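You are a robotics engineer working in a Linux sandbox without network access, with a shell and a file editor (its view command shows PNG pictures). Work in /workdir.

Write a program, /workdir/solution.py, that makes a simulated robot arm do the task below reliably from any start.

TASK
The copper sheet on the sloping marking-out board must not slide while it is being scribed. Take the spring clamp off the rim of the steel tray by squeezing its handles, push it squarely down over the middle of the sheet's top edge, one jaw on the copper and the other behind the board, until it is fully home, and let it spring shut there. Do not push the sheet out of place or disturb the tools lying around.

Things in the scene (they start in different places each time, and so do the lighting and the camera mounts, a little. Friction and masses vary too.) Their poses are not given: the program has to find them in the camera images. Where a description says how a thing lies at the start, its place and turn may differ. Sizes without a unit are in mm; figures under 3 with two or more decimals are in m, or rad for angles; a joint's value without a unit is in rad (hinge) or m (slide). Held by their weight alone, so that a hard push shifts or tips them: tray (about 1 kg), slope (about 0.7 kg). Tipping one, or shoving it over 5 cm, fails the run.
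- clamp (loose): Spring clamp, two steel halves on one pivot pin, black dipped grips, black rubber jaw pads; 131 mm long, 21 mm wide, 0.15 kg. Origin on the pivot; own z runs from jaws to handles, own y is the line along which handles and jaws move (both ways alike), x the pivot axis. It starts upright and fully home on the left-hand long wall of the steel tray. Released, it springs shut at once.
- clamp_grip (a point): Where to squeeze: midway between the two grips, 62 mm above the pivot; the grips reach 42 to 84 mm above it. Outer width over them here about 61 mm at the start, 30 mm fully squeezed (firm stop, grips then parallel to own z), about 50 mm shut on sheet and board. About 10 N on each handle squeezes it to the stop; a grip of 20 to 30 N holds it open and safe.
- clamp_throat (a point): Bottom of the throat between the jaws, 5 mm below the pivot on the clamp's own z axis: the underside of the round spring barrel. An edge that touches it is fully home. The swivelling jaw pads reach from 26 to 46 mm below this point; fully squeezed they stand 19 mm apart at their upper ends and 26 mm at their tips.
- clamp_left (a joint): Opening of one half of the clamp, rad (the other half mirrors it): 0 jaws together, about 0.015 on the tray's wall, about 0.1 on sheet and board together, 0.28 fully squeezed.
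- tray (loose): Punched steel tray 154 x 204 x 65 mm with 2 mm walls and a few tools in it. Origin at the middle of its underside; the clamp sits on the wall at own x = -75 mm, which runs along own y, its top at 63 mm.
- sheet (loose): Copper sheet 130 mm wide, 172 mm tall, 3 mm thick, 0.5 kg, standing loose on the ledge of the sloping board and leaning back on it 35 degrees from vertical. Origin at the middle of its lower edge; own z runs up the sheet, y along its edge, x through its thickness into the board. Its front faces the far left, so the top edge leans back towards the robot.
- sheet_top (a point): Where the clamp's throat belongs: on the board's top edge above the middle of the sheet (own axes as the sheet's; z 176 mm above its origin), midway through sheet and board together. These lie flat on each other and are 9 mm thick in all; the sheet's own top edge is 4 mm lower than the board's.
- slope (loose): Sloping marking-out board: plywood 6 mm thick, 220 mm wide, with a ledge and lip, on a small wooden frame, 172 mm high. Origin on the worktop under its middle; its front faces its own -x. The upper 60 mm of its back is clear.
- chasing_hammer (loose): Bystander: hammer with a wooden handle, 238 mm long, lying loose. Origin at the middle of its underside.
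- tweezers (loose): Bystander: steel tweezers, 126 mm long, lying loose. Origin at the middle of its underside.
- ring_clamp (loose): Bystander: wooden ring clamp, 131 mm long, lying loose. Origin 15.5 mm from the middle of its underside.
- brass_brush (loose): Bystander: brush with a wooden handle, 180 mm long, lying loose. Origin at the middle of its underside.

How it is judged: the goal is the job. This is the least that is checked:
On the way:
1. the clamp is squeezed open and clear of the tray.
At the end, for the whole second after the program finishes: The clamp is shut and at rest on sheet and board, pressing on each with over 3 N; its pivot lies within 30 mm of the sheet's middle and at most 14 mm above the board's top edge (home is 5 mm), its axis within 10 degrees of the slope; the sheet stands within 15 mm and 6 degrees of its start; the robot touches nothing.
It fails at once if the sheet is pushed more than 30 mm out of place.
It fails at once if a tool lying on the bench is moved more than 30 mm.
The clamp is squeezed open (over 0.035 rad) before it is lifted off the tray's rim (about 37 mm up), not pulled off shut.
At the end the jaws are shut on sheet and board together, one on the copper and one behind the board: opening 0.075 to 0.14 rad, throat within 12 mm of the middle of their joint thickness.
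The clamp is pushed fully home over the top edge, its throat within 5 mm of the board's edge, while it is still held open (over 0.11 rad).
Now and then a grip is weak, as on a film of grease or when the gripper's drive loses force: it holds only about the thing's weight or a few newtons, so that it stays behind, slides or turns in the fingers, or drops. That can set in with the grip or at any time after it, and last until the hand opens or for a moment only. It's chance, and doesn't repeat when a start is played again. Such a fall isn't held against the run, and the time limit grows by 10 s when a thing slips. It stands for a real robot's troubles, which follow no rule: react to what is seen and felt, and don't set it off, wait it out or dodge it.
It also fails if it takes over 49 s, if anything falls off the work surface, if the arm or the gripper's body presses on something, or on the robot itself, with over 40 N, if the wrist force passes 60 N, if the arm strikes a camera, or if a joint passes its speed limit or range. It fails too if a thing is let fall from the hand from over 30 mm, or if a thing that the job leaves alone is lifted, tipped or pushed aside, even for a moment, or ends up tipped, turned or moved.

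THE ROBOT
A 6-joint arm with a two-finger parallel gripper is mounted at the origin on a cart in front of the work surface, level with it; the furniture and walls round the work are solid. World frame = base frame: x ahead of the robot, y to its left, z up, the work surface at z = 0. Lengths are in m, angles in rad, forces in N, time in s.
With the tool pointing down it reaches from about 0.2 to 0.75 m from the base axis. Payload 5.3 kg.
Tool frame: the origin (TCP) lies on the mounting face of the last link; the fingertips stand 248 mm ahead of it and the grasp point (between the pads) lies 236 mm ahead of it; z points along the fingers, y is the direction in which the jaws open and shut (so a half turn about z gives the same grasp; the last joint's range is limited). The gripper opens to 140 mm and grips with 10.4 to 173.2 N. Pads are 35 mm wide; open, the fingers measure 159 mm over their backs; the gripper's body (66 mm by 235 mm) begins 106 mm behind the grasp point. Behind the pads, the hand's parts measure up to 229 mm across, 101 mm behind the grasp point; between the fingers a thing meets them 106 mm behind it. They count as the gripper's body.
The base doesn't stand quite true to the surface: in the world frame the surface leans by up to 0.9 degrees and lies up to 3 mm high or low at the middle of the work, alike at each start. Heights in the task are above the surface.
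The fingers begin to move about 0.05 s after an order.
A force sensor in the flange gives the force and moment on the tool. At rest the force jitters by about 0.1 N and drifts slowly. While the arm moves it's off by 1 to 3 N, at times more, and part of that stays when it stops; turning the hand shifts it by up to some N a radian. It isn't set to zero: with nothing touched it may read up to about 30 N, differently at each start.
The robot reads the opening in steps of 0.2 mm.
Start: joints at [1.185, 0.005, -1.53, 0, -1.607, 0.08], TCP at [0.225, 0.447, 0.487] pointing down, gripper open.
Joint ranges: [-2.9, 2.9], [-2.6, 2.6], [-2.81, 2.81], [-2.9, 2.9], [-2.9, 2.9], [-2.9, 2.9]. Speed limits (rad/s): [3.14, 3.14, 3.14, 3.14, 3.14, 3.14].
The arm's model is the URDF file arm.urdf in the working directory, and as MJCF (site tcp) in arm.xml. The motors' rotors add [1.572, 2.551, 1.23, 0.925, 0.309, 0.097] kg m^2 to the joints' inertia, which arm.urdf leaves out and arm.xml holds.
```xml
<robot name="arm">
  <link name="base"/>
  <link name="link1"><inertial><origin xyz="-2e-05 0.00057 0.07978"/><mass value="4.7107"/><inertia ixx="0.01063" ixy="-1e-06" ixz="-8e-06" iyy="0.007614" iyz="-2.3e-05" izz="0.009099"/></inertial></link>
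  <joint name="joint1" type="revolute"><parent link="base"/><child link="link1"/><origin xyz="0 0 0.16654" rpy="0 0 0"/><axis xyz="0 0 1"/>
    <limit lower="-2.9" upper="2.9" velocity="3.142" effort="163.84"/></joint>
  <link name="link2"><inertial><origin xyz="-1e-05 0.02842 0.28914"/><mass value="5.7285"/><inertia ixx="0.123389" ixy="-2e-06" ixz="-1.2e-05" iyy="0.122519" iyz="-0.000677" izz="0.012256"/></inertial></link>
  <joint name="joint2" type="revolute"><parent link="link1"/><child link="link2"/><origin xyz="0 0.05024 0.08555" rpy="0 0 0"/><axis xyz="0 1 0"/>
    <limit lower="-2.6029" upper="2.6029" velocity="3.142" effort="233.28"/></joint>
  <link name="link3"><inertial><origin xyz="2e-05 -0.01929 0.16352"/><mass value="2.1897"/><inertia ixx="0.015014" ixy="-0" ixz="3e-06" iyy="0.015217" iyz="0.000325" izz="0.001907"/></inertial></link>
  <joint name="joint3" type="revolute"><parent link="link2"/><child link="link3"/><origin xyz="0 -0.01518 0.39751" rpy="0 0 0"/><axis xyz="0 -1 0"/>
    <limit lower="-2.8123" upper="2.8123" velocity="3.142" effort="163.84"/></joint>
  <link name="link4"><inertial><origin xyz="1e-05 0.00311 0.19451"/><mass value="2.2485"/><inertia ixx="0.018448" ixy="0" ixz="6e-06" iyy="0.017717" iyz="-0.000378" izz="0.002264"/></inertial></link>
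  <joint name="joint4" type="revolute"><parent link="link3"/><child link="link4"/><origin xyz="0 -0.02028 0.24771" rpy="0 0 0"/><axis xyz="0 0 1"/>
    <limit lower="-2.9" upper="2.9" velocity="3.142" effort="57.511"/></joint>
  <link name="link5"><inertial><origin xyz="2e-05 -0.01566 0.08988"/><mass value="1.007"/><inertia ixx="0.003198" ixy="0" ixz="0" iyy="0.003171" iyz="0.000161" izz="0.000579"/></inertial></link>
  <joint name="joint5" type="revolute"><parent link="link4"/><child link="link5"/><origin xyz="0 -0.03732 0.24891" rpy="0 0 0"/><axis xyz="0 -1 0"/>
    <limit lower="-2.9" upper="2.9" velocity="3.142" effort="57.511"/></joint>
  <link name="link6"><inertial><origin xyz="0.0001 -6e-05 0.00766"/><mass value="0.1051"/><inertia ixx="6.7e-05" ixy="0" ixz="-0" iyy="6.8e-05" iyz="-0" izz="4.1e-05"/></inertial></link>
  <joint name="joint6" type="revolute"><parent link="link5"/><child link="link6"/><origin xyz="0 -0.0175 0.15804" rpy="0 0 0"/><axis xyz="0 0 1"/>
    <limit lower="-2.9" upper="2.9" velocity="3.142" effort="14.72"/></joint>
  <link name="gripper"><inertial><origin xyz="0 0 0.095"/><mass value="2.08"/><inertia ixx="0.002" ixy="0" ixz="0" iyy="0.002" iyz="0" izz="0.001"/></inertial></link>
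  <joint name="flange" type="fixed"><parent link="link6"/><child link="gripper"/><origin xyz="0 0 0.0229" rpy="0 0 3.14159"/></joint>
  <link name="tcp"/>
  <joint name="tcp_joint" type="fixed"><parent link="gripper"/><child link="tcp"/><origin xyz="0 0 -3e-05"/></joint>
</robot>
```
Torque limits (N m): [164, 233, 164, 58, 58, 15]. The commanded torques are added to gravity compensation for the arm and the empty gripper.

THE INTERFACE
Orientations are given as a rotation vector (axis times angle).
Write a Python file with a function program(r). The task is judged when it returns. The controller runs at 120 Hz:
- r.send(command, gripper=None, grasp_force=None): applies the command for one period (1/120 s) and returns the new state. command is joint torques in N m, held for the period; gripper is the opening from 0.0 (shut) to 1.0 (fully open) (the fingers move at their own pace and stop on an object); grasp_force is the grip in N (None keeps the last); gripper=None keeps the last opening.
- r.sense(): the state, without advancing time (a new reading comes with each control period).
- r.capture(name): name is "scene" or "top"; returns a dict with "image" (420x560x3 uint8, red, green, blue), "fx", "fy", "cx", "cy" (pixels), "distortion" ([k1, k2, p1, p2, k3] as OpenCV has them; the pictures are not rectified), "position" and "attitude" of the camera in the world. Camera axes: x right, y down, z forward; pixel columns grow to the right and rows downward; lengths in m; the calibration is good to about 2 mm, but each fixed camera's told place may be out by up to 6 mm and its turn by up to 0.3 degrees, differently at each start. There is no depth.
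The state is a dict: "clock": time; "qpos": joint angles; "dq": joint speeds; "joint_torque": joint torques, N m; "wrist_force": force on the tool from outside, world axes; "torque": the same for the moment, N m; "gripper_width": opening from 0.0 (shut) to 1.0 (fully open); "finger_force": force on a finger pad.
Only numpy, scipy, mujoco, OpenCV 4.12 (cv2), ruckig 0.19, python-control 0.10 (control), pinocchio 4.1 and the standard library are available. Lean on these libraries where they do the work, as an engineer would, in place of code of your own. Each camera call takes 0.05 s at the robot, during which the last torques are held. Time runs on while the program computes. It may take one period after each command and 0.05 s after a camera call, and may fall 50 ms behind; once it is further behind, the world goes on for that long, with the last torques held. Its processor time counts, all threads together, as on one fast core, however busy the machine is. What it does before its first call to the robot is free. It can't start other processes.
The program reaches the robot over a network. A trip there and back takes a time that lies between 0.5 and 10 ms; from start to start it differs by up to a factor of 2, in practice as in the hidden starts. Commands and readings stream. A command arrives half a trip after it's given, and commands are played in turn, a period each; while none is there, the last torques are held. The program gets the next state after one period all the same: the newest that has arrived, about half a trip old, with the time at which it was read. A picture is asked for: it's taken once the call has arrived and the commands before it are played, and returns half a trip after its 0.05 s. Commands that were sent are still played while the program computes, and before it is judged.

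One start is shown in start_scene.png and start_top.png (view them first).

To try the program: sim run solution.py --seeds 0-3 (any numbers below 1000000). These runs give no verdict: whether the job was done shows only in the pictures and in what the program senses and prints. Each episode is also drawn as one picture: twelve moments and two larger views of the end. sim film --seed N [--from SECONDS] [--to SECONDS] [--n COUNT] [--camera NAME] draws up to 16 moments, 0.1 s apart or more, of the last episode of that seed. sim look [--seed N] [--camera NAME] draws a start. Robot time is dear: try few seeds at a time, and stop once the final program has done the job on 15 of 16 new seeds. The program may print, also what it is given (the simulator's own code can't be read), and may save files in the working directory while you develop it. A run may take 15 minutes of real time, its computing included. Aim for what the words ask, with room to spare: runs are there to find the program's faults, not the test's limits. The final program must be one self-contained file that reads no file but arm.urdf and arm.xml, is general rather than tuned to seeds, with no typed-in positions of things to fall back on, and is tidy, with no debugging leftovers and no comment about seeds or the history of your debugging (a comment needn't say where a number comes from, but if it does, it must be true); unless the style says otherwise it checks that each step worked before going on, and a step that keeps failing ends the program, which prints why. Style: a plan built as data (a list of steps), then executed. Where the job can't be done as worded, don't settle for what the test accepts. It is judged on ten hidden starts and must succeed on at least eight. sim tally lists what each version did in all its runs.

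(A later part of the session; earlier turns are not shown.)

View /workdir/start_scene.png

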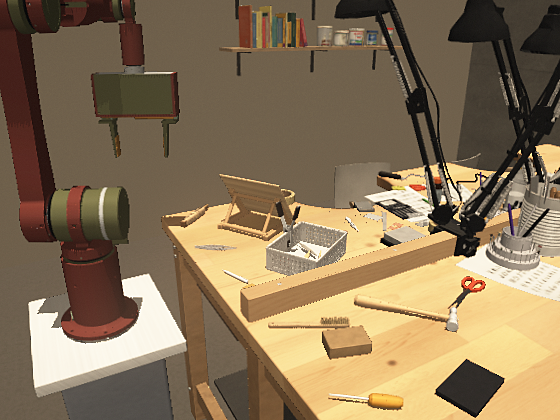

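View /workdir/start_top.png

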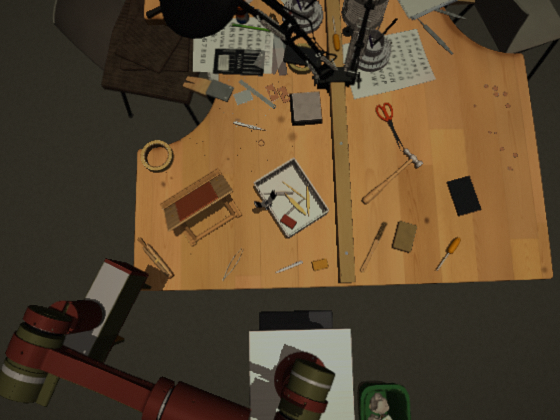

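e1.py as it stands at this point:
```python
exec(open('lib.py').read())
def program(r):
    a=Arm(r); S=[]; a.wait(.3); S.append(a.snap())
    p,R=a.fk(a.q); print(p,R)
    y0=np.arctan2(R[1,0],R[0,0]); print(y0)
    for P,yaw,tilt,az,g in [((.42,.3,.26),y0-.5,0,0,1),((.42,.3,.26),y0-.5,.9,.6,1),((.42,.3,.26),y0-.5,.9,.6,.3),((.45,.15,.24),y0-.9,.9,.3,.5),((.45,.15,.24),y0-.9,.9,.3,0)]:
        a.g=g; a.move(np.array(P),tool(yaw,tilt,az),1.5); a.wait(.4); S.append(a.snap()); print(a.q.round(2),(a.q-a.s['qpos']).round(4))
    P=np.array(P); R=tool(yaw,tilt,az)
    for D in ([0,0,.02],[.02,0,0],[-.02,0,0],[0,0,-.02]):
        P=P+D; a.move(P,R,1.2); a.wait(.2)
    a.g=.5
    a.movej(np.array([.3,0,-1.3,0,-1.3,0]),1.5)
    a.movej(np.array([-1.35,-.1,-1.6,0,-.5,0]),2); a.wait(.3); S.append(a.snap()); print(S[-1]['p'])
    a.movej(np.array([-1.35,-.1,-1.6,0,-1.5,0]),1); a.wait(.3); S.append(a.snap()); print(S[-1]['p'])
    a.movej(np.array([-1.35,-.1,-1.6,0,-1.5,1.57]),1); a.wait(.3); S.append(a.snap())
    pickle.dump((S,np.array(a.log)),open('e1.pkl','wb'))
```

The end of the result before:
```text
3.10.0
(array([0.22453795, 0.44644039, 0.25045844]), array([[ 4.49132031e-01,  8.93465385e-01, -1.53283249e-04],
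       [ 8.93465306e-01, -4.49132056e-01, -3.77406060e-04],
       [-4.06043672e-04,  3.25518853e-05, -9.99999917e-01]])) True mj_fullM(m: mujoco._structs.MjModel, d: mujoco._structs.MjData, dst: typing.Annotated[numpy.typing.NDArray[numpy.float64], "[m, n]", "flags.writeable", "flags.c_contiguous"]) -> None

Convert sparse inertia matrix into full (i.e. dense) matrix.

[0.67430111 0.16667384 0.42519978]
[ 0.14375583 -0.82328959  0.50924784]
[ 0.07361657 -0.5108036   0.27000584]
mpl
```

```bash
cd /workdir; sed -i 's/mujoco.mj_fullM(s.m,M,d.qM) if.*/mujoco.mj_fullM(s.m,d,M)/' lib.py
python - <<'E'
s=open('e1.py').read()
i=s.index("    a.movej(np.array([.3")
s=s[:i]+"""    a.move(np.array([.45,.0,.36]),tool(0),1.5)
    a.movej(a.ik(np.array([.15,-.55,.38]),tool(-1.9),a.q+np.array([-1.2,0,0,0,0,0]),100),2); a.wait(.3); S.append(a.snap()); print(a.q)
    a.move(np.array([.15,-.55,.38]),tool(-.4),1.5); a.wait(.3); S.append(a.snap())
    pickle.dump((S,np.array(a.log)),open('e1.pkl','wb'))
"""
open('e1.py','w').write(s)
E
(cat lib.py; tail -n +2 e1.py) > run.py; time sim run run.py --seeds 0-0
```

```text
seed 0: stopped at 3.30 s: the force at the wrist passed 60 N (3.3 s)
  peaks (forces smoothed over 0.04 s; joint_speed as a share of its limit): {'wrist_N': 67.41, 'joint_speed': 0.41}
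  printed:
    [0.22440757 0.44655471 0.25006941] [[ 4.49092699e-01  8.93485036e-01 -4.87413369e-04]
     [ 8.93484733e-01 -4.49092952e-01 -7.42783658e-04]
     [-8.82559993e-04 -1.01917686e-04 -9.99999605e-01]]
    1.1050465141112795
    [ 0.7   0.05 -1.47 -0.   -1.63  0.09] [ 0.0003 -0.0012 -0.002  -0.0002  0.001   0.    ]
seed 0 drawn, picture: /workdir/pics/film_9_0.png
1 run

real	0m33.164s
user	0m0.039s
sys	0m0.008s
```

View /workdir/pics/film_9_0.png

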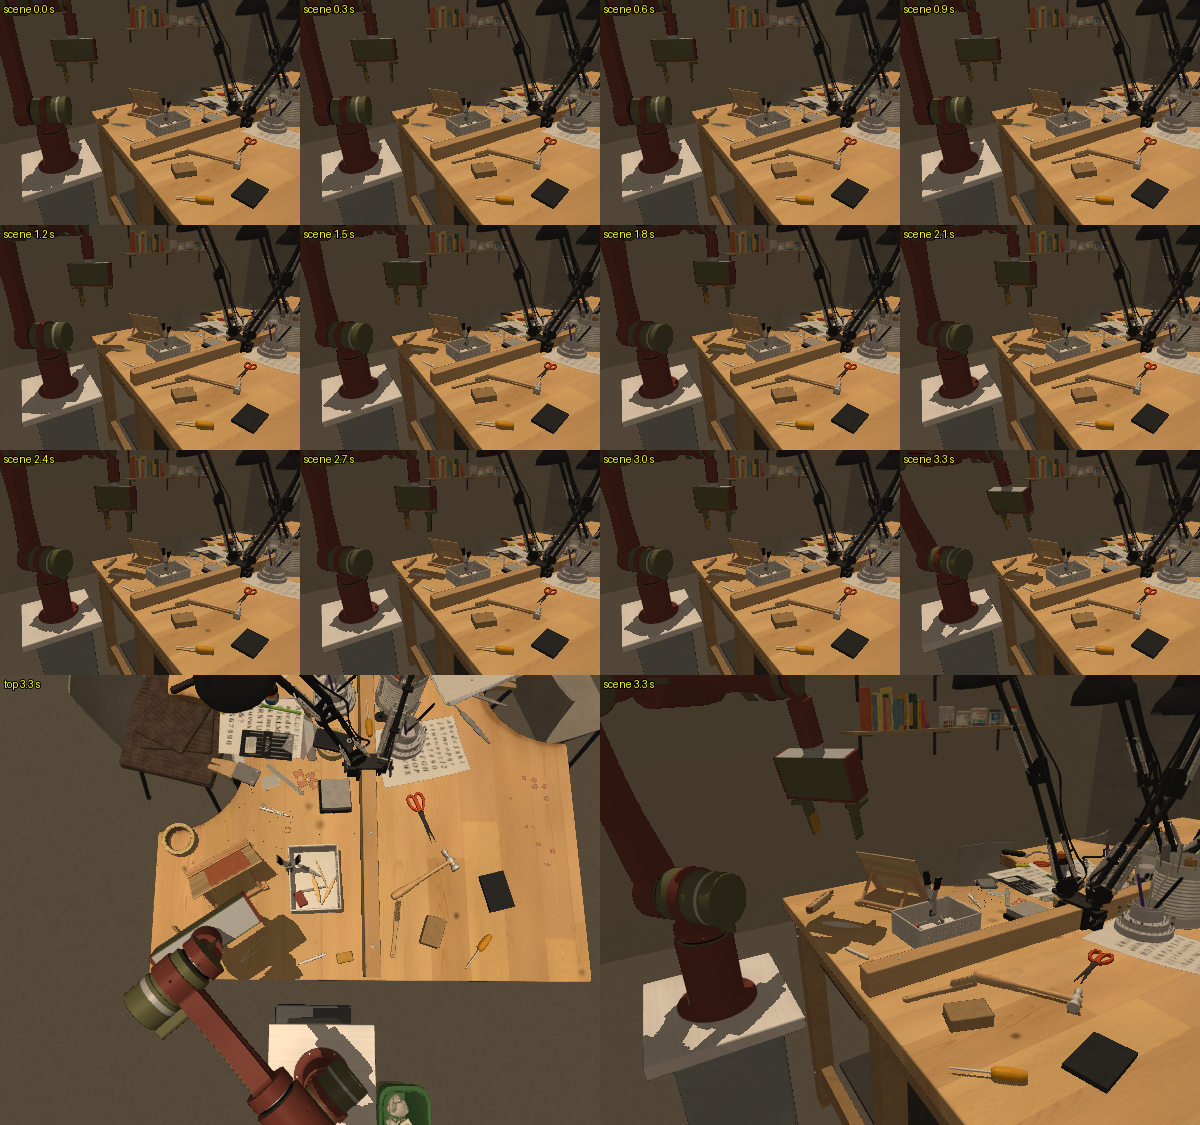

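```bash
cd /workdir; sed -i 's/w=28\./w=16./; s/w\*w\*6\*DT/w*w*4*DT/' lib.py
python - <<'E'
s=open('e1.py').read()
s=s.replace("def program(r):\n    a=Arm(r); S=[];","def program(r):\n    a=Arm(r); S=[]\n    try: go(a,S)\n    finally: pickle.dump((S,np.array(a.log)),open('e1.pkl','wb'))\ndef go(a,S):\n   ")
open('e1.py','w').write(s)
E
(cat lib.py; tail -n +2 e1.py) > run.py; time sim run run.py --seeds 0-0
cat > pl.py <<'E'
import pickle,sys,numpy as np,matplotlib; matplotlib.use('Agg'); import matplotlib.pyplot as P
S,L=pickle.load(open(sys.argv[1],'rb'))[:2]
if len(sys.argv)>2: L=L[(L[:,0]>float(sys.argv[2]))&(L[:,0]<float(sys.argv[3]))]
t=L[:,0]; f,a=P.subplots(6,1,figsize=(16,13),sharex=True)
a[0].plot(t,1e3*(L[:,1:7]-L[:,39:45]/120-L[:,7:13])); a[0].legend('123456'); a[1].plot(t,L[:,13:19]); a[2].plot(t,L[:,19:25]); a[3].plot(t,L[:,25:28]-L[0,25:28]); a[4].plot(t,L[:,31]*140); a[4].plot(t,L[:,32]); a[5].plot(t,L[:,28:31]-L[0,28:31])
for x in a: x.grid()
P.tight_layout(); P.savefig('pl.png')
E
sed -i 's/L\[:,39:45\]/L[:,33:39]/' pl.py; python pl.py e1.pkl
```

View /workdir/pl.png

```text
seed 0: ran (24.27 s, 0.05 s of it while the program computed)
  peaks (forces smoothed over 0.04 s; joint_speed as a share of its limit): {'wrist_N': 4.08, 'joint_speed': 0.62}
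  printed:
    [0.22440757 0.44655471 0.25006941] [[ 4.49092699e-01  8.93485036e-01 -4.87413369e-04]
     [ 8.93484733e-01 -4.49092952e-01 -7.42783658e-04]
     [-8.82559993e-04 -1.01917686e-04 -9.99999605e-01]]
    1.1050465141112795
    [ 0.7   0.05 -1.47 -0.   -1.63  0.09] [ 0.0013 -0.0007 -0.0008 -0.0002  0.0011 -0.0011]
    [ 0.85 -0.9  -2.46 -0.31 -0.71  0.39] [-0.0005  0.0033  0.0037  0.0021 -0.0081 -0.0049]
    [ 0.85 -0.9  -2.46 -0.31 -0.71  0.39] [-0.0005  0.0033  0.0038  0.0021 -0.008  -0.0049]
    [ 0.62 -1.08 -2.57 -0.35 -0.81  0.54] [ 0.0006  0.0005  0.0007  0.0059  0.0002 -0.0016]
    [ 0.62 -1.08 -2.57 -0.35 -0.81  0.54] [ 0.0006  0.0005  0.0007 -0.0005  0.0002 -0.0016]
    [-1.23425160e+00  2.50231832e-01 -9.93193707e-01 -8.50603506e-11
     -1.89816711e+00  6.65751054e-01]
seed 0 drawn, picture: /workdir/pics/film_10_0.png
1 run

real	1m6.878s
user	0m0.060s
sys	0m0.021s
```

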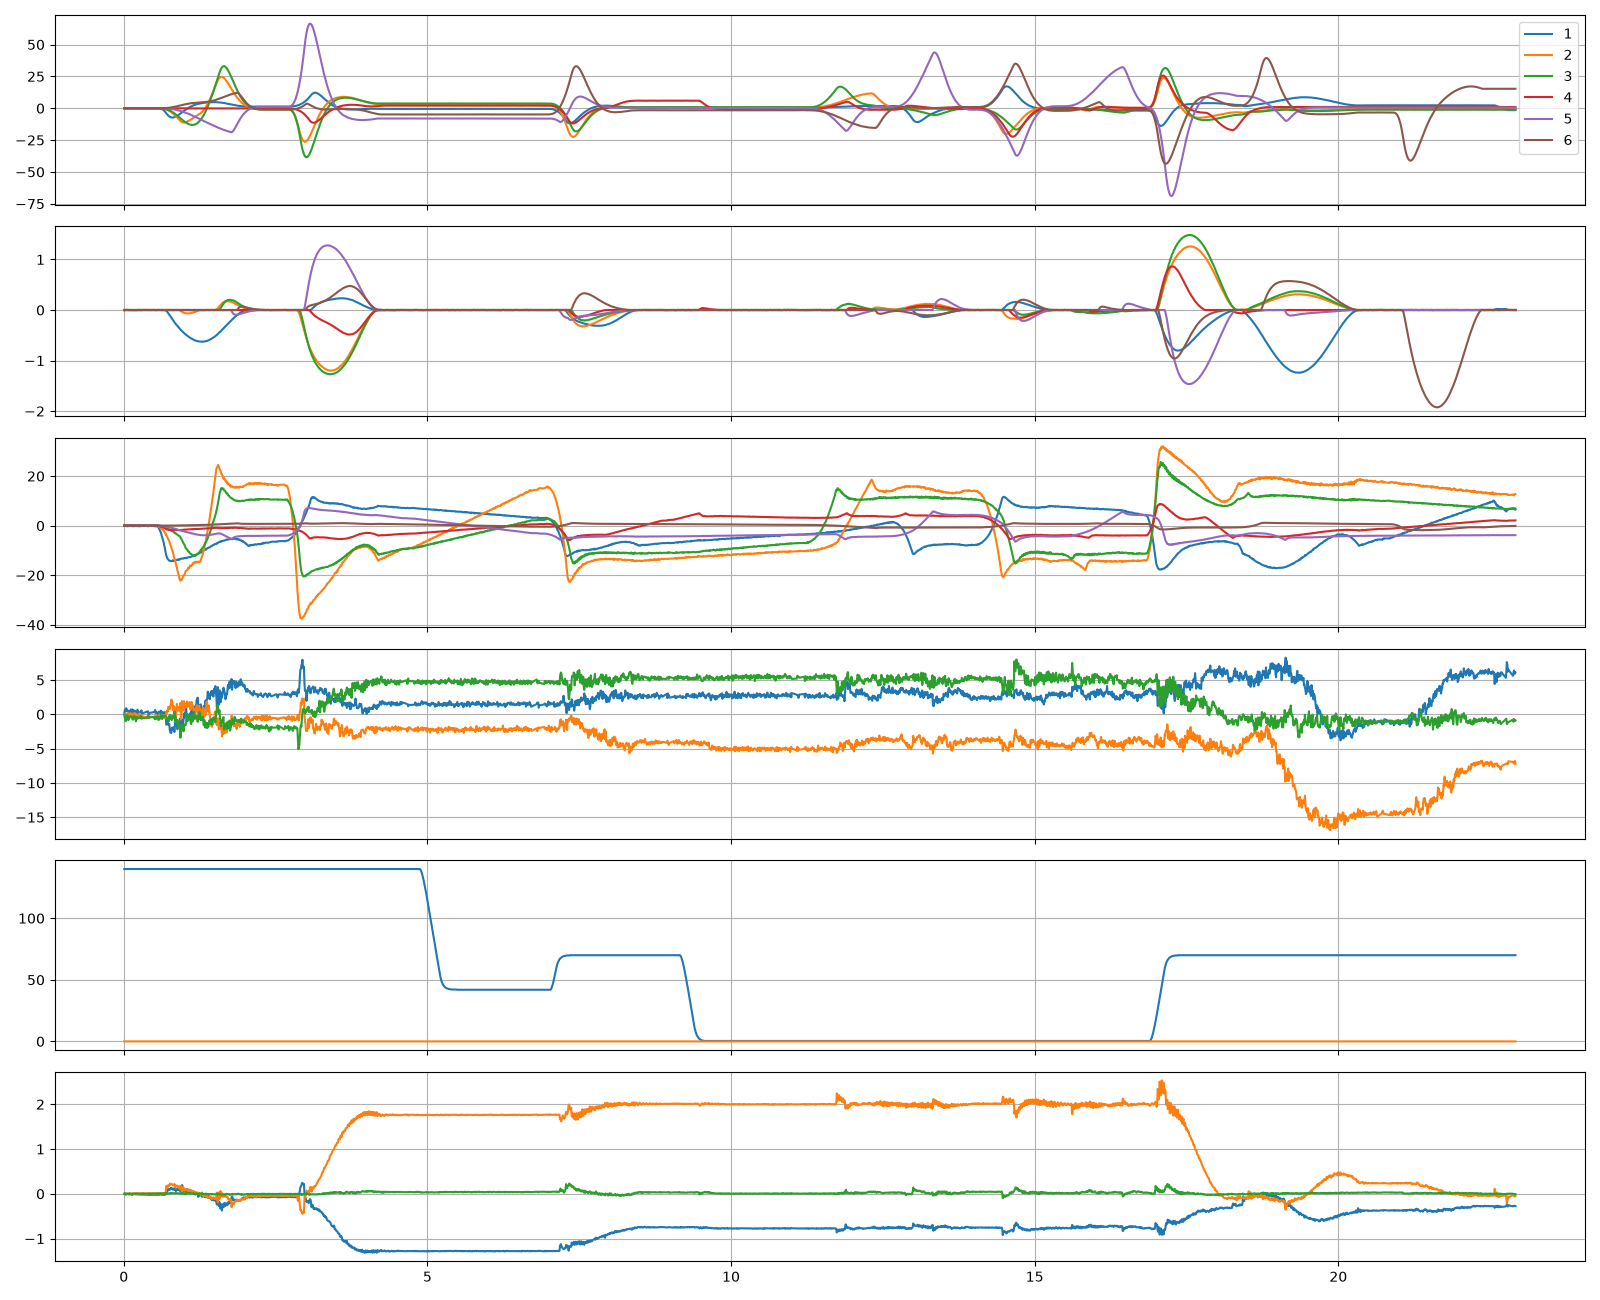

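```bash
cd /workdir; cat > fr.py <<'E'
exec(open('lib.py').read())
import sys,matplotlib; matplotlib.use('Agg'); import matplotlib.pyplot as P
from scipy.signal import savgol_filter as sg
S,L=pickle.load(open(sys.argv[1],'rb'))[:2]
m=mujoco.MjModel.from_xml_path('arm.xml'); m.opt.gravity[:]=0; d=mujoco.MjData(m)
V=sg(L[:,13:19],11,2,axis=0); A=sg(L[:,13:19],11,2,deriv=1,delta=DT,axis=0); F=[];G=[]
for i in range(len(L)):
    d.qpos[:]=L[i,7:13]; d.qvel[:]=V[i]; d.qacc[:]=A[i]; mujoco.mj_inverse(m,d); F.append(L[max(i-1,0),19:25]-d.qfrc_inverse)
F=np.array(F); f,a=P.subplots(2,3,figsize=(16,9))
for j,x in enumerate(a.flat):
    x.scatter(V[:,j],F[:,j],s=3,c=L[:,0]); x.grid(); k=np.abs(V[:,j])>.03
    print(j,np.linalg.lstsq(np.c_[np.sign(V[k,j]),V[k,j],np.ones(k.sum())],F[k,j],rcond=None)[0].round(2))
P.tight_layout(); P.savefig('fr.png')
print(np.unique(np.diff(L[:,0]).round(4),return_counts=True)); print(L[480:560,13:19].std(0),L[480:560,7:13].std(0))
E
python fr.py e1.pkl
python - <<'E'
import pickle,cv2,numpy as np
S,L=pickle.load(open('e1.pkl','rb'))
def proj(c,p): return cv2.projectPoints((np.atleast_2d(p)-c['position'])@cv2.Rodrigues(c['attitude'])[0],np.zeros(3),np.zeros(3),np.array([[c['fx'],0,c['cx']],[0,c['fy'],c['cy']],[0,0,1]]),c['distortion'])[0][:,0]
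rows=[]
for n in('top','scene'):
  r=[]
  for s in S:
    h=60 if s['p'][1]>0 or n=='top' else 130
    u=proj(s[n],s['p']-.08*s['R'][:,2])[0]
    im=cv2.getRectSubPix(s[n]['image'],(2*h,2*h),tuple(np.round(u)+.5))[:,:,::-1]
    r.append(cv2.resize((255*(im/255)**.7).astype('u1'),(480,480),interpolation=cv2.INTER_CUBIC))
  cv2.imwrite(f'h_{n}.png',np.vstack([np.hstack(r[:4]),np.hstack(r[4:8])]))
E
```

View /workdir/fr.png

View /workdir/h_top.png

View /workdir/h_scene.png

```text
0 [ 7.99  4.3  -0.03]
1 [15.65  5.83  0.57]
2 [11.11  3.21 -0.13]
3 [3.91 1.92 0.01]
4 [4.36 1.5  0.03]
5 [ 0.75  0.49 -0.  ]
(array([0.0083, 0.0084, 0.075 , 0.0833, 0.0834]), array([1732,  867,   10,    4,    2]))
[0.00084259 0.00085035 0.00086778 0.00088603 0.00087435 0.0009162 ] [1.64868464e-05 2.05603204e-05 2.01122252e-05 1.89536357e-05
 2.14144964e-05 1.84660521e-05]
```

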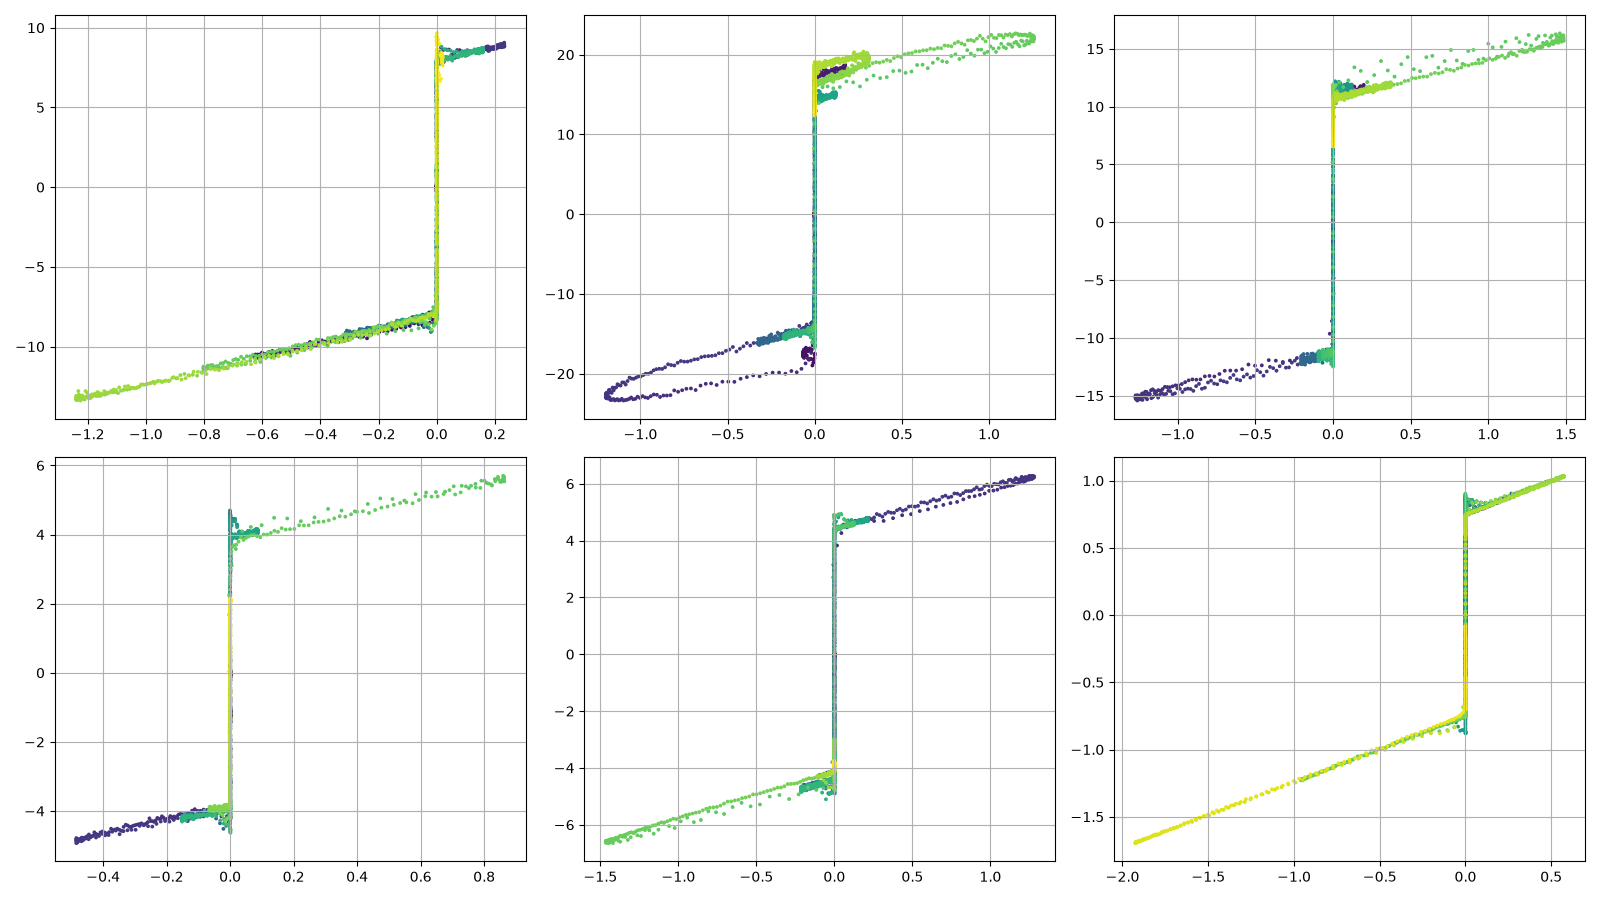

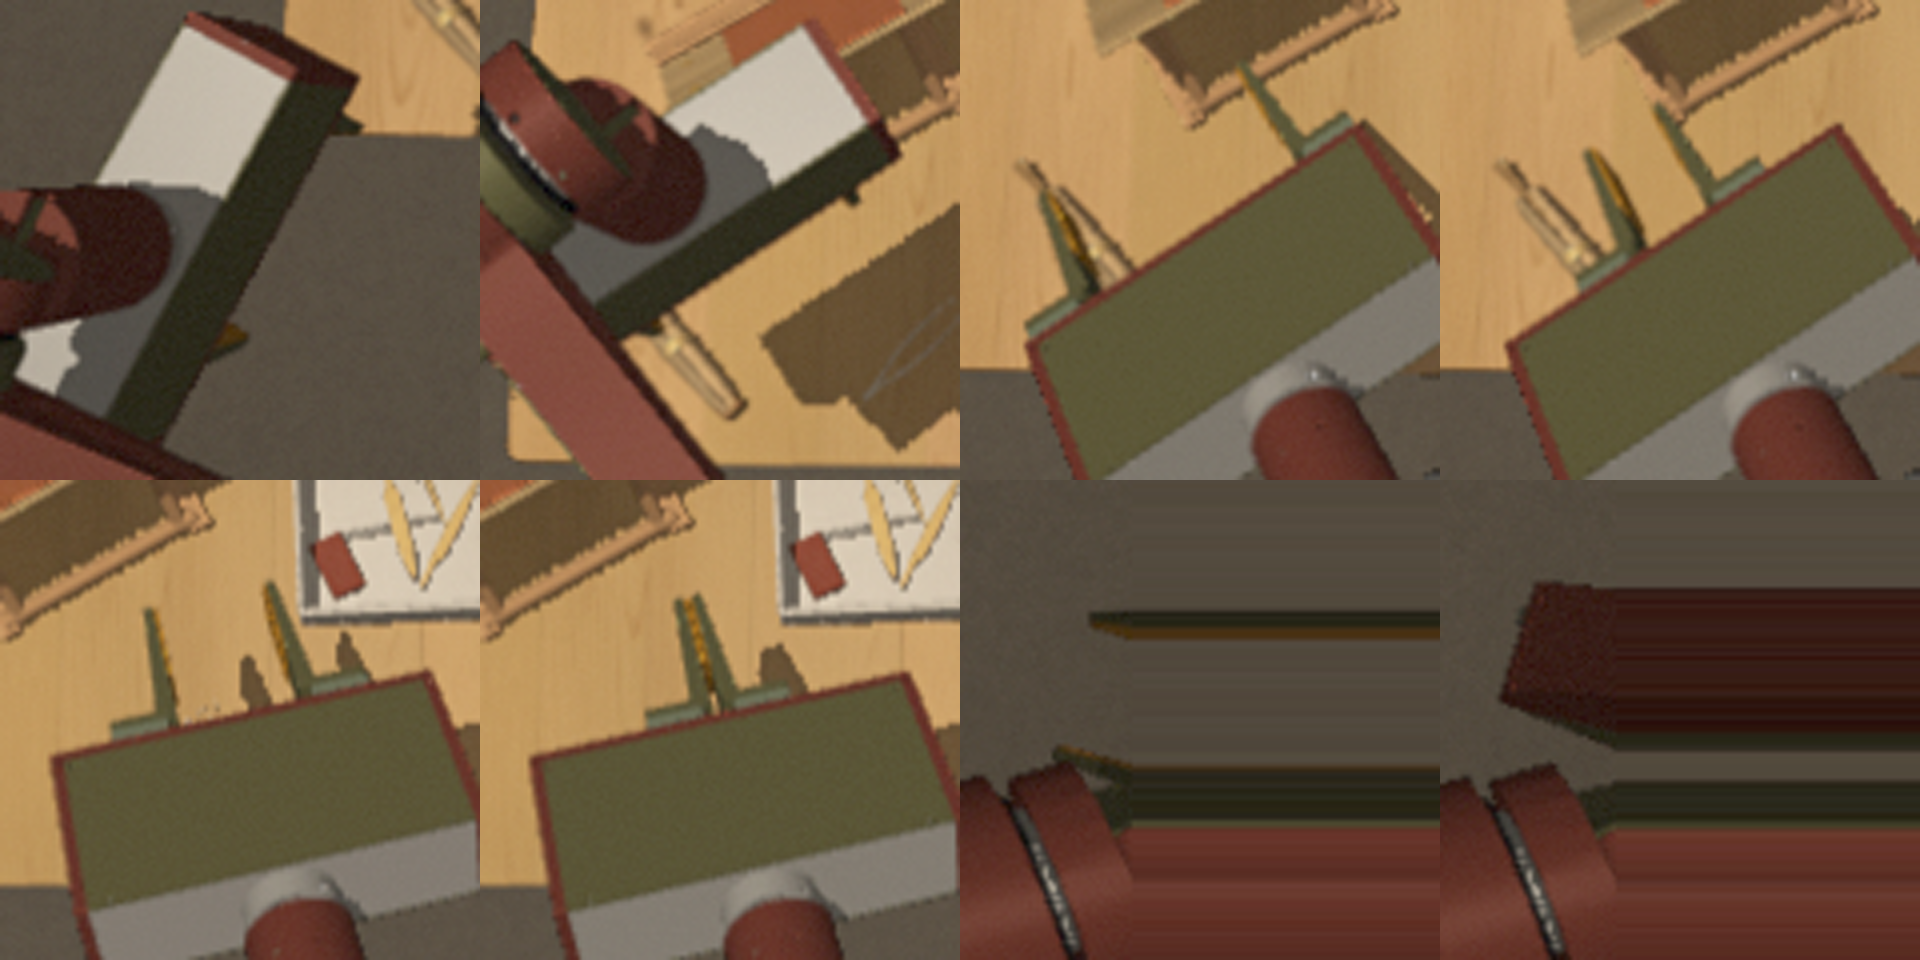

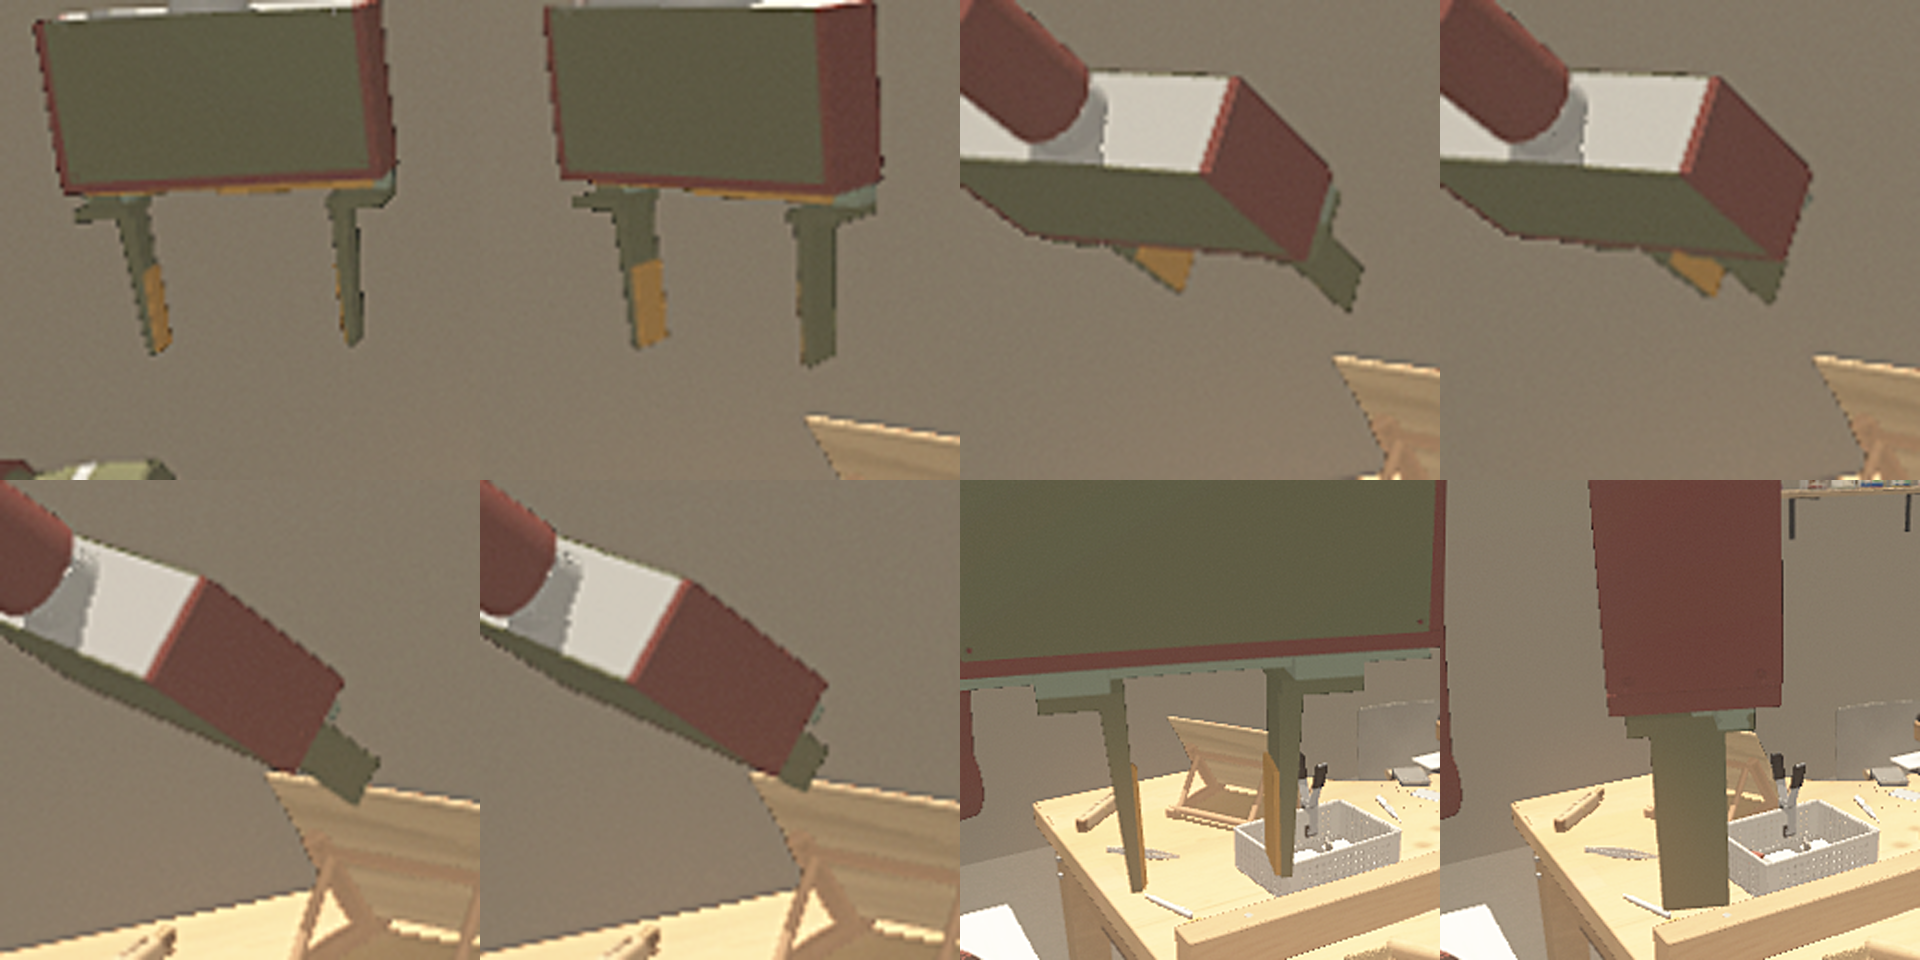

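```bash
cd /workdir; cat > fake.py <<'E'
import numpy as np, mujoco, collections
class Fake:
    def __init__(s,delay=.02,fs=1.,seed=0):
        s.m=mujoco.MjModel.from_xml_path('arm.xml'); s.m.opt.gravity[:]=0; s.m.opt.timestep=1/960; s.m.opt.integrator=3
        s.m.dof_solref[:]=[.003,1]; s.m.dof_solimp[:,:2]=[.9999,.9999]
        s.d=mujoco.MjData(s.m); s.d.qpos[:]=[1.185,.005,-1.53,0,-1.607,.08]; s.rng=np.random.default_rng(seed)
        s.F=np.array([8,15.6,11.1,3.9,4.36,.75])*fs; s.m.dof_damping[:]=np.array([4.3,5.8,3.2,1.9,1.5,.5])
        s.Q=collections.deque([np.zeros(6)]*int(delay*960))
    def sense(s):
        return dict(clock=s.d.time,qpos=s.d.qpos+s.rng.normal(0,2e-5,6),dq=s.d.qvel+s.rng.normal(0,9e-4,6),wrist_force=np.zeros(3),torque=np.zeros(3),gripper_width=1.,finger_force=0.)
    def send(s,t,gripper=None,grasp_force=None):
        for _ in range(8):
            s.Q.append(np.array(t)); s.d.qfrc_applied[:]=s.Q.popleft()
            s.m.dof_frictionloss[:]=s.F*(1+.17*np.exp(-(s.d.qvel/.02)**2)); mujoco.mj_step(s.m,s.d)
        return s.sense()
E
cat > tune.py <<'E'
exec(open('lib.py').read())
from fake import Fake
F0=np.array([8,15.6,11.1,3.9,4.36,.75]); B0=np.array([4.3,5.8,3.2,1.9,1.5,.5])
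class A2(Arm):
    def step(s,q,v,a):
        w,kd,lam,eps,ki,gam=s.P
        st=s.s; d=s.d; d.qpos[:]=st['qpos']; d.qvel[:]=v; mujoco.mj_forward(s.m,d)
        M=np.zeros((6,6)); mujoco.mj_fullM(s.m,d,M)
        e=q-v*2*DT-st['qpos']; ev=v-2*DT*a-st['dq']
        sg=np.clip((v+lam*e)/eps,-1,1)
        fb=M@(w*w*e+kd*ev)
        mv=np.abs(v)>.03
        s.F=np.clip(s.F+gam*DT*mv*sg*fb,.5*F0,1.6*F0)
        s.I=np.clip(s.I*(1-2*DT)+ki*DT*np.diag(M)*w*w*e,-.3*F0,.3*F0)
        tau=M@a+fb+d.qfrc_bias+s.I+s.F*sg+B0*v
        s.q=q; s.s=s.r.send(tau)
        s.log.append(np.r_[s.fk(s.s['qpos'])[0]-s.fk(q-v*DT)[0],s.s['dq']])
def test(P,delay,fs):
    a=A2(Fake(delay,fs)); a.P=P; a.F=F0.copy(); out=[]
    def seg(f,*x):
        n=len(a.log); f(*x); L=np.array(a.log[n:]); return L
    p=np.array([.45,.3,.3]); R=tool(2.,.6,.5)
    L=seg(a.move,np.array([.45,.1,.2]),tool(0),1.5); out.append(np.linalg.norm(L[:,:3],axis=1).max())
    L=seg(a.move,p,R,1.8); out.append(np.linalg.norm(L[:,:3],axis=1).max())
    a.wait(.2); L=seg(a.wait,.6); out+=[np.linalg.norm(L[:,:3],axis=1).max(),np.abs(L[:,3:]).max()]
    L=seg(a.move,p+.06*R[:,2],R,2.5); out.append(np.linalg.norm(L[:,:3],axis=1).max()); out.append(np.diff(L[:,3:],axis=0).std())
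    L=seg(a.move,p+.06*R[:,2]+.004*R[:,1],R,.8); out.append(np.linalg.norm(L[:,:3],axis=1).max())
    return (np.array(out)*1e3).round(1)
for P in [(16,26,5,.01,4,3),(16,26,10,.01,4,3),(16,26,5,.003,4,3),(18,28,10,.005,8,5),(16,26,3,.005,8,5),(16,26,20,.02,8,5)]:
    print(P)
    for dl,fs in((.008,1),(.02,1),(.02,.75),(.02,1.25)): print('  ',dl,fs,test(P,dl,fs))
E
python tune.py
python - <<'E'
import pickle,cv2,numpy as np
S,L=pickle.load(open('e1.pkl','rb'))
print(L[480:560,25:31].std(0),L[:30,25:31].std(0))
def proj(c,p): return cv2.projectPoints((np.atleast_2d(p)-c['position'])@cv2.Rodrigues(c['attitude'])[0],np.zeros(3),np.zeros(3),np.array([[c['fx'],0,c['cx']],[0,c['fy'],c['cy']],[0,0,1]]),c['distortion'])[0][:,0]
r=[]
for i,n in((0,'scene'),(1,'scene'),(6,'scene'),(2,'top'),(4,'top'),(5,'top')):
    s=S[i];c=s[n]; sx=np.sign((c['position']-s['p'])@s['R'][:,0])
    Y,Z=np.meshgrid(np.arange(-140,140,.5),np.arange(-260,-80,.5))
    P=s['p']+(np.stack([np.full(Y.shape,33*sx),Y,Z],-1).reshape(-1,3)/1e3)@s['R'].T
    u=proj(c,P).reshape(*Y.shape,2).astype('f4'); im=cv2.remap(c['image'][:,:,::-1],u,None,cv2.INTER_LINEAR)
    im=(255*(im/255)**.6).astype('u1'); im[::40,::4]=255; im[::4,::40]=255; r.append(im)
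cv2.imwrite('t.png',np.vstack([np.hstack(r[:3]),np.hstack(r[3:])]))
E
```

View /workdir/t.png

```text
(16, 26, 5, 0.01, 4, 3)
   0.008 1 [1.2 0.9 0.3 2.8 1.4 2.2 2.1]
   0.02 1 [1.5 1.1 0.3 2.8 1.7 2.7 1.5]
   0.02 0.75 [2.  0.8 0.3 2.8 1.6 2.4 1.5]
   0.02 1.25 [3.3 1.8 0.3 2.8 1.9 3.3 2.3]
(16, 26, 10, 0.01, 4, 3)
   0.008 1 [1.2 0.9 0.2 3.5 1.7 2.  1.6]
   0.02 1 [1.5 1.1 0.2 4.5 2.  2.5 1.3]
   0.02 0.75 [2.1 0.8 0.2 2.8 1.2 2.3 1.3]
   0.02 1.25 [3.3 1.8 0.2 4.5 2.3 3.3 1.7]
(16, 26, 5, 0.003, 4, 3)
   0.008 1 [1.2 1.  0.2 3.5 0.9 2.1 1.4]
   0.02 1 [1.5 1.1 0.2 4.5 1.5 2.6 1.5]
   0.02 0.75 [2.2 0.9 0.2 3.7 1.  1.9 1.1]
   0.02 1.25 [3.3 1.8 0.2 4.5 1.6 3.3 1.3]
(18, 28, 10, 0.005, 8, 5)
   0.008 1 [1.1 0.9 0.4 3.3 1.  2.8 1.1]
   0.02 1 [1.5 1.4 0.7 5.2 1.3 4.1 1.5]
   0.02 0.75 [2.3 1.1 0.4 7.5 1.  3.  0.8]
   0.02 1.25 [3.  1.4 1.  5.6 2.3 5.1 2.1]
(16, 26, 3, 0.005, 8, 5)
   0.008 1 [1.2 1.  0.3 2.8 1.4 2.5 1. ]
   0.02 1 [1.6 1.1 0.4 2.9 1.7 3.3 1.8]
   0.02 0.75 [2.  1.5 0.4 3.4 1.5 2.7 1.6]
   0.02 1.25 [3.3 1.4 0.3 2.8 1.8 4.3 2. ]
(16, 26, 20, 0.02, 8, 5)
   0.008 1 [1.2 1.  0.1 2.8 1.8 3.7 1.4]
   0.02 1 [1.6 1.1 0.4 4.8 1.6 4.2 1.6]
   0.02 0.75 [2.4 1.4 0.2 2.8 1.4 4.2 1.4]
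   0.02 1.25 [3.3 1.4 0.4 5.6 1.5 6.4 1.3]
[0.16017215 0.18127279 0.1960393  0.00472797 0.0060093  0.00443035] [0.23031174 0.18369708 0.23985897 0.00576574 0.00619692 0.00332629]
```

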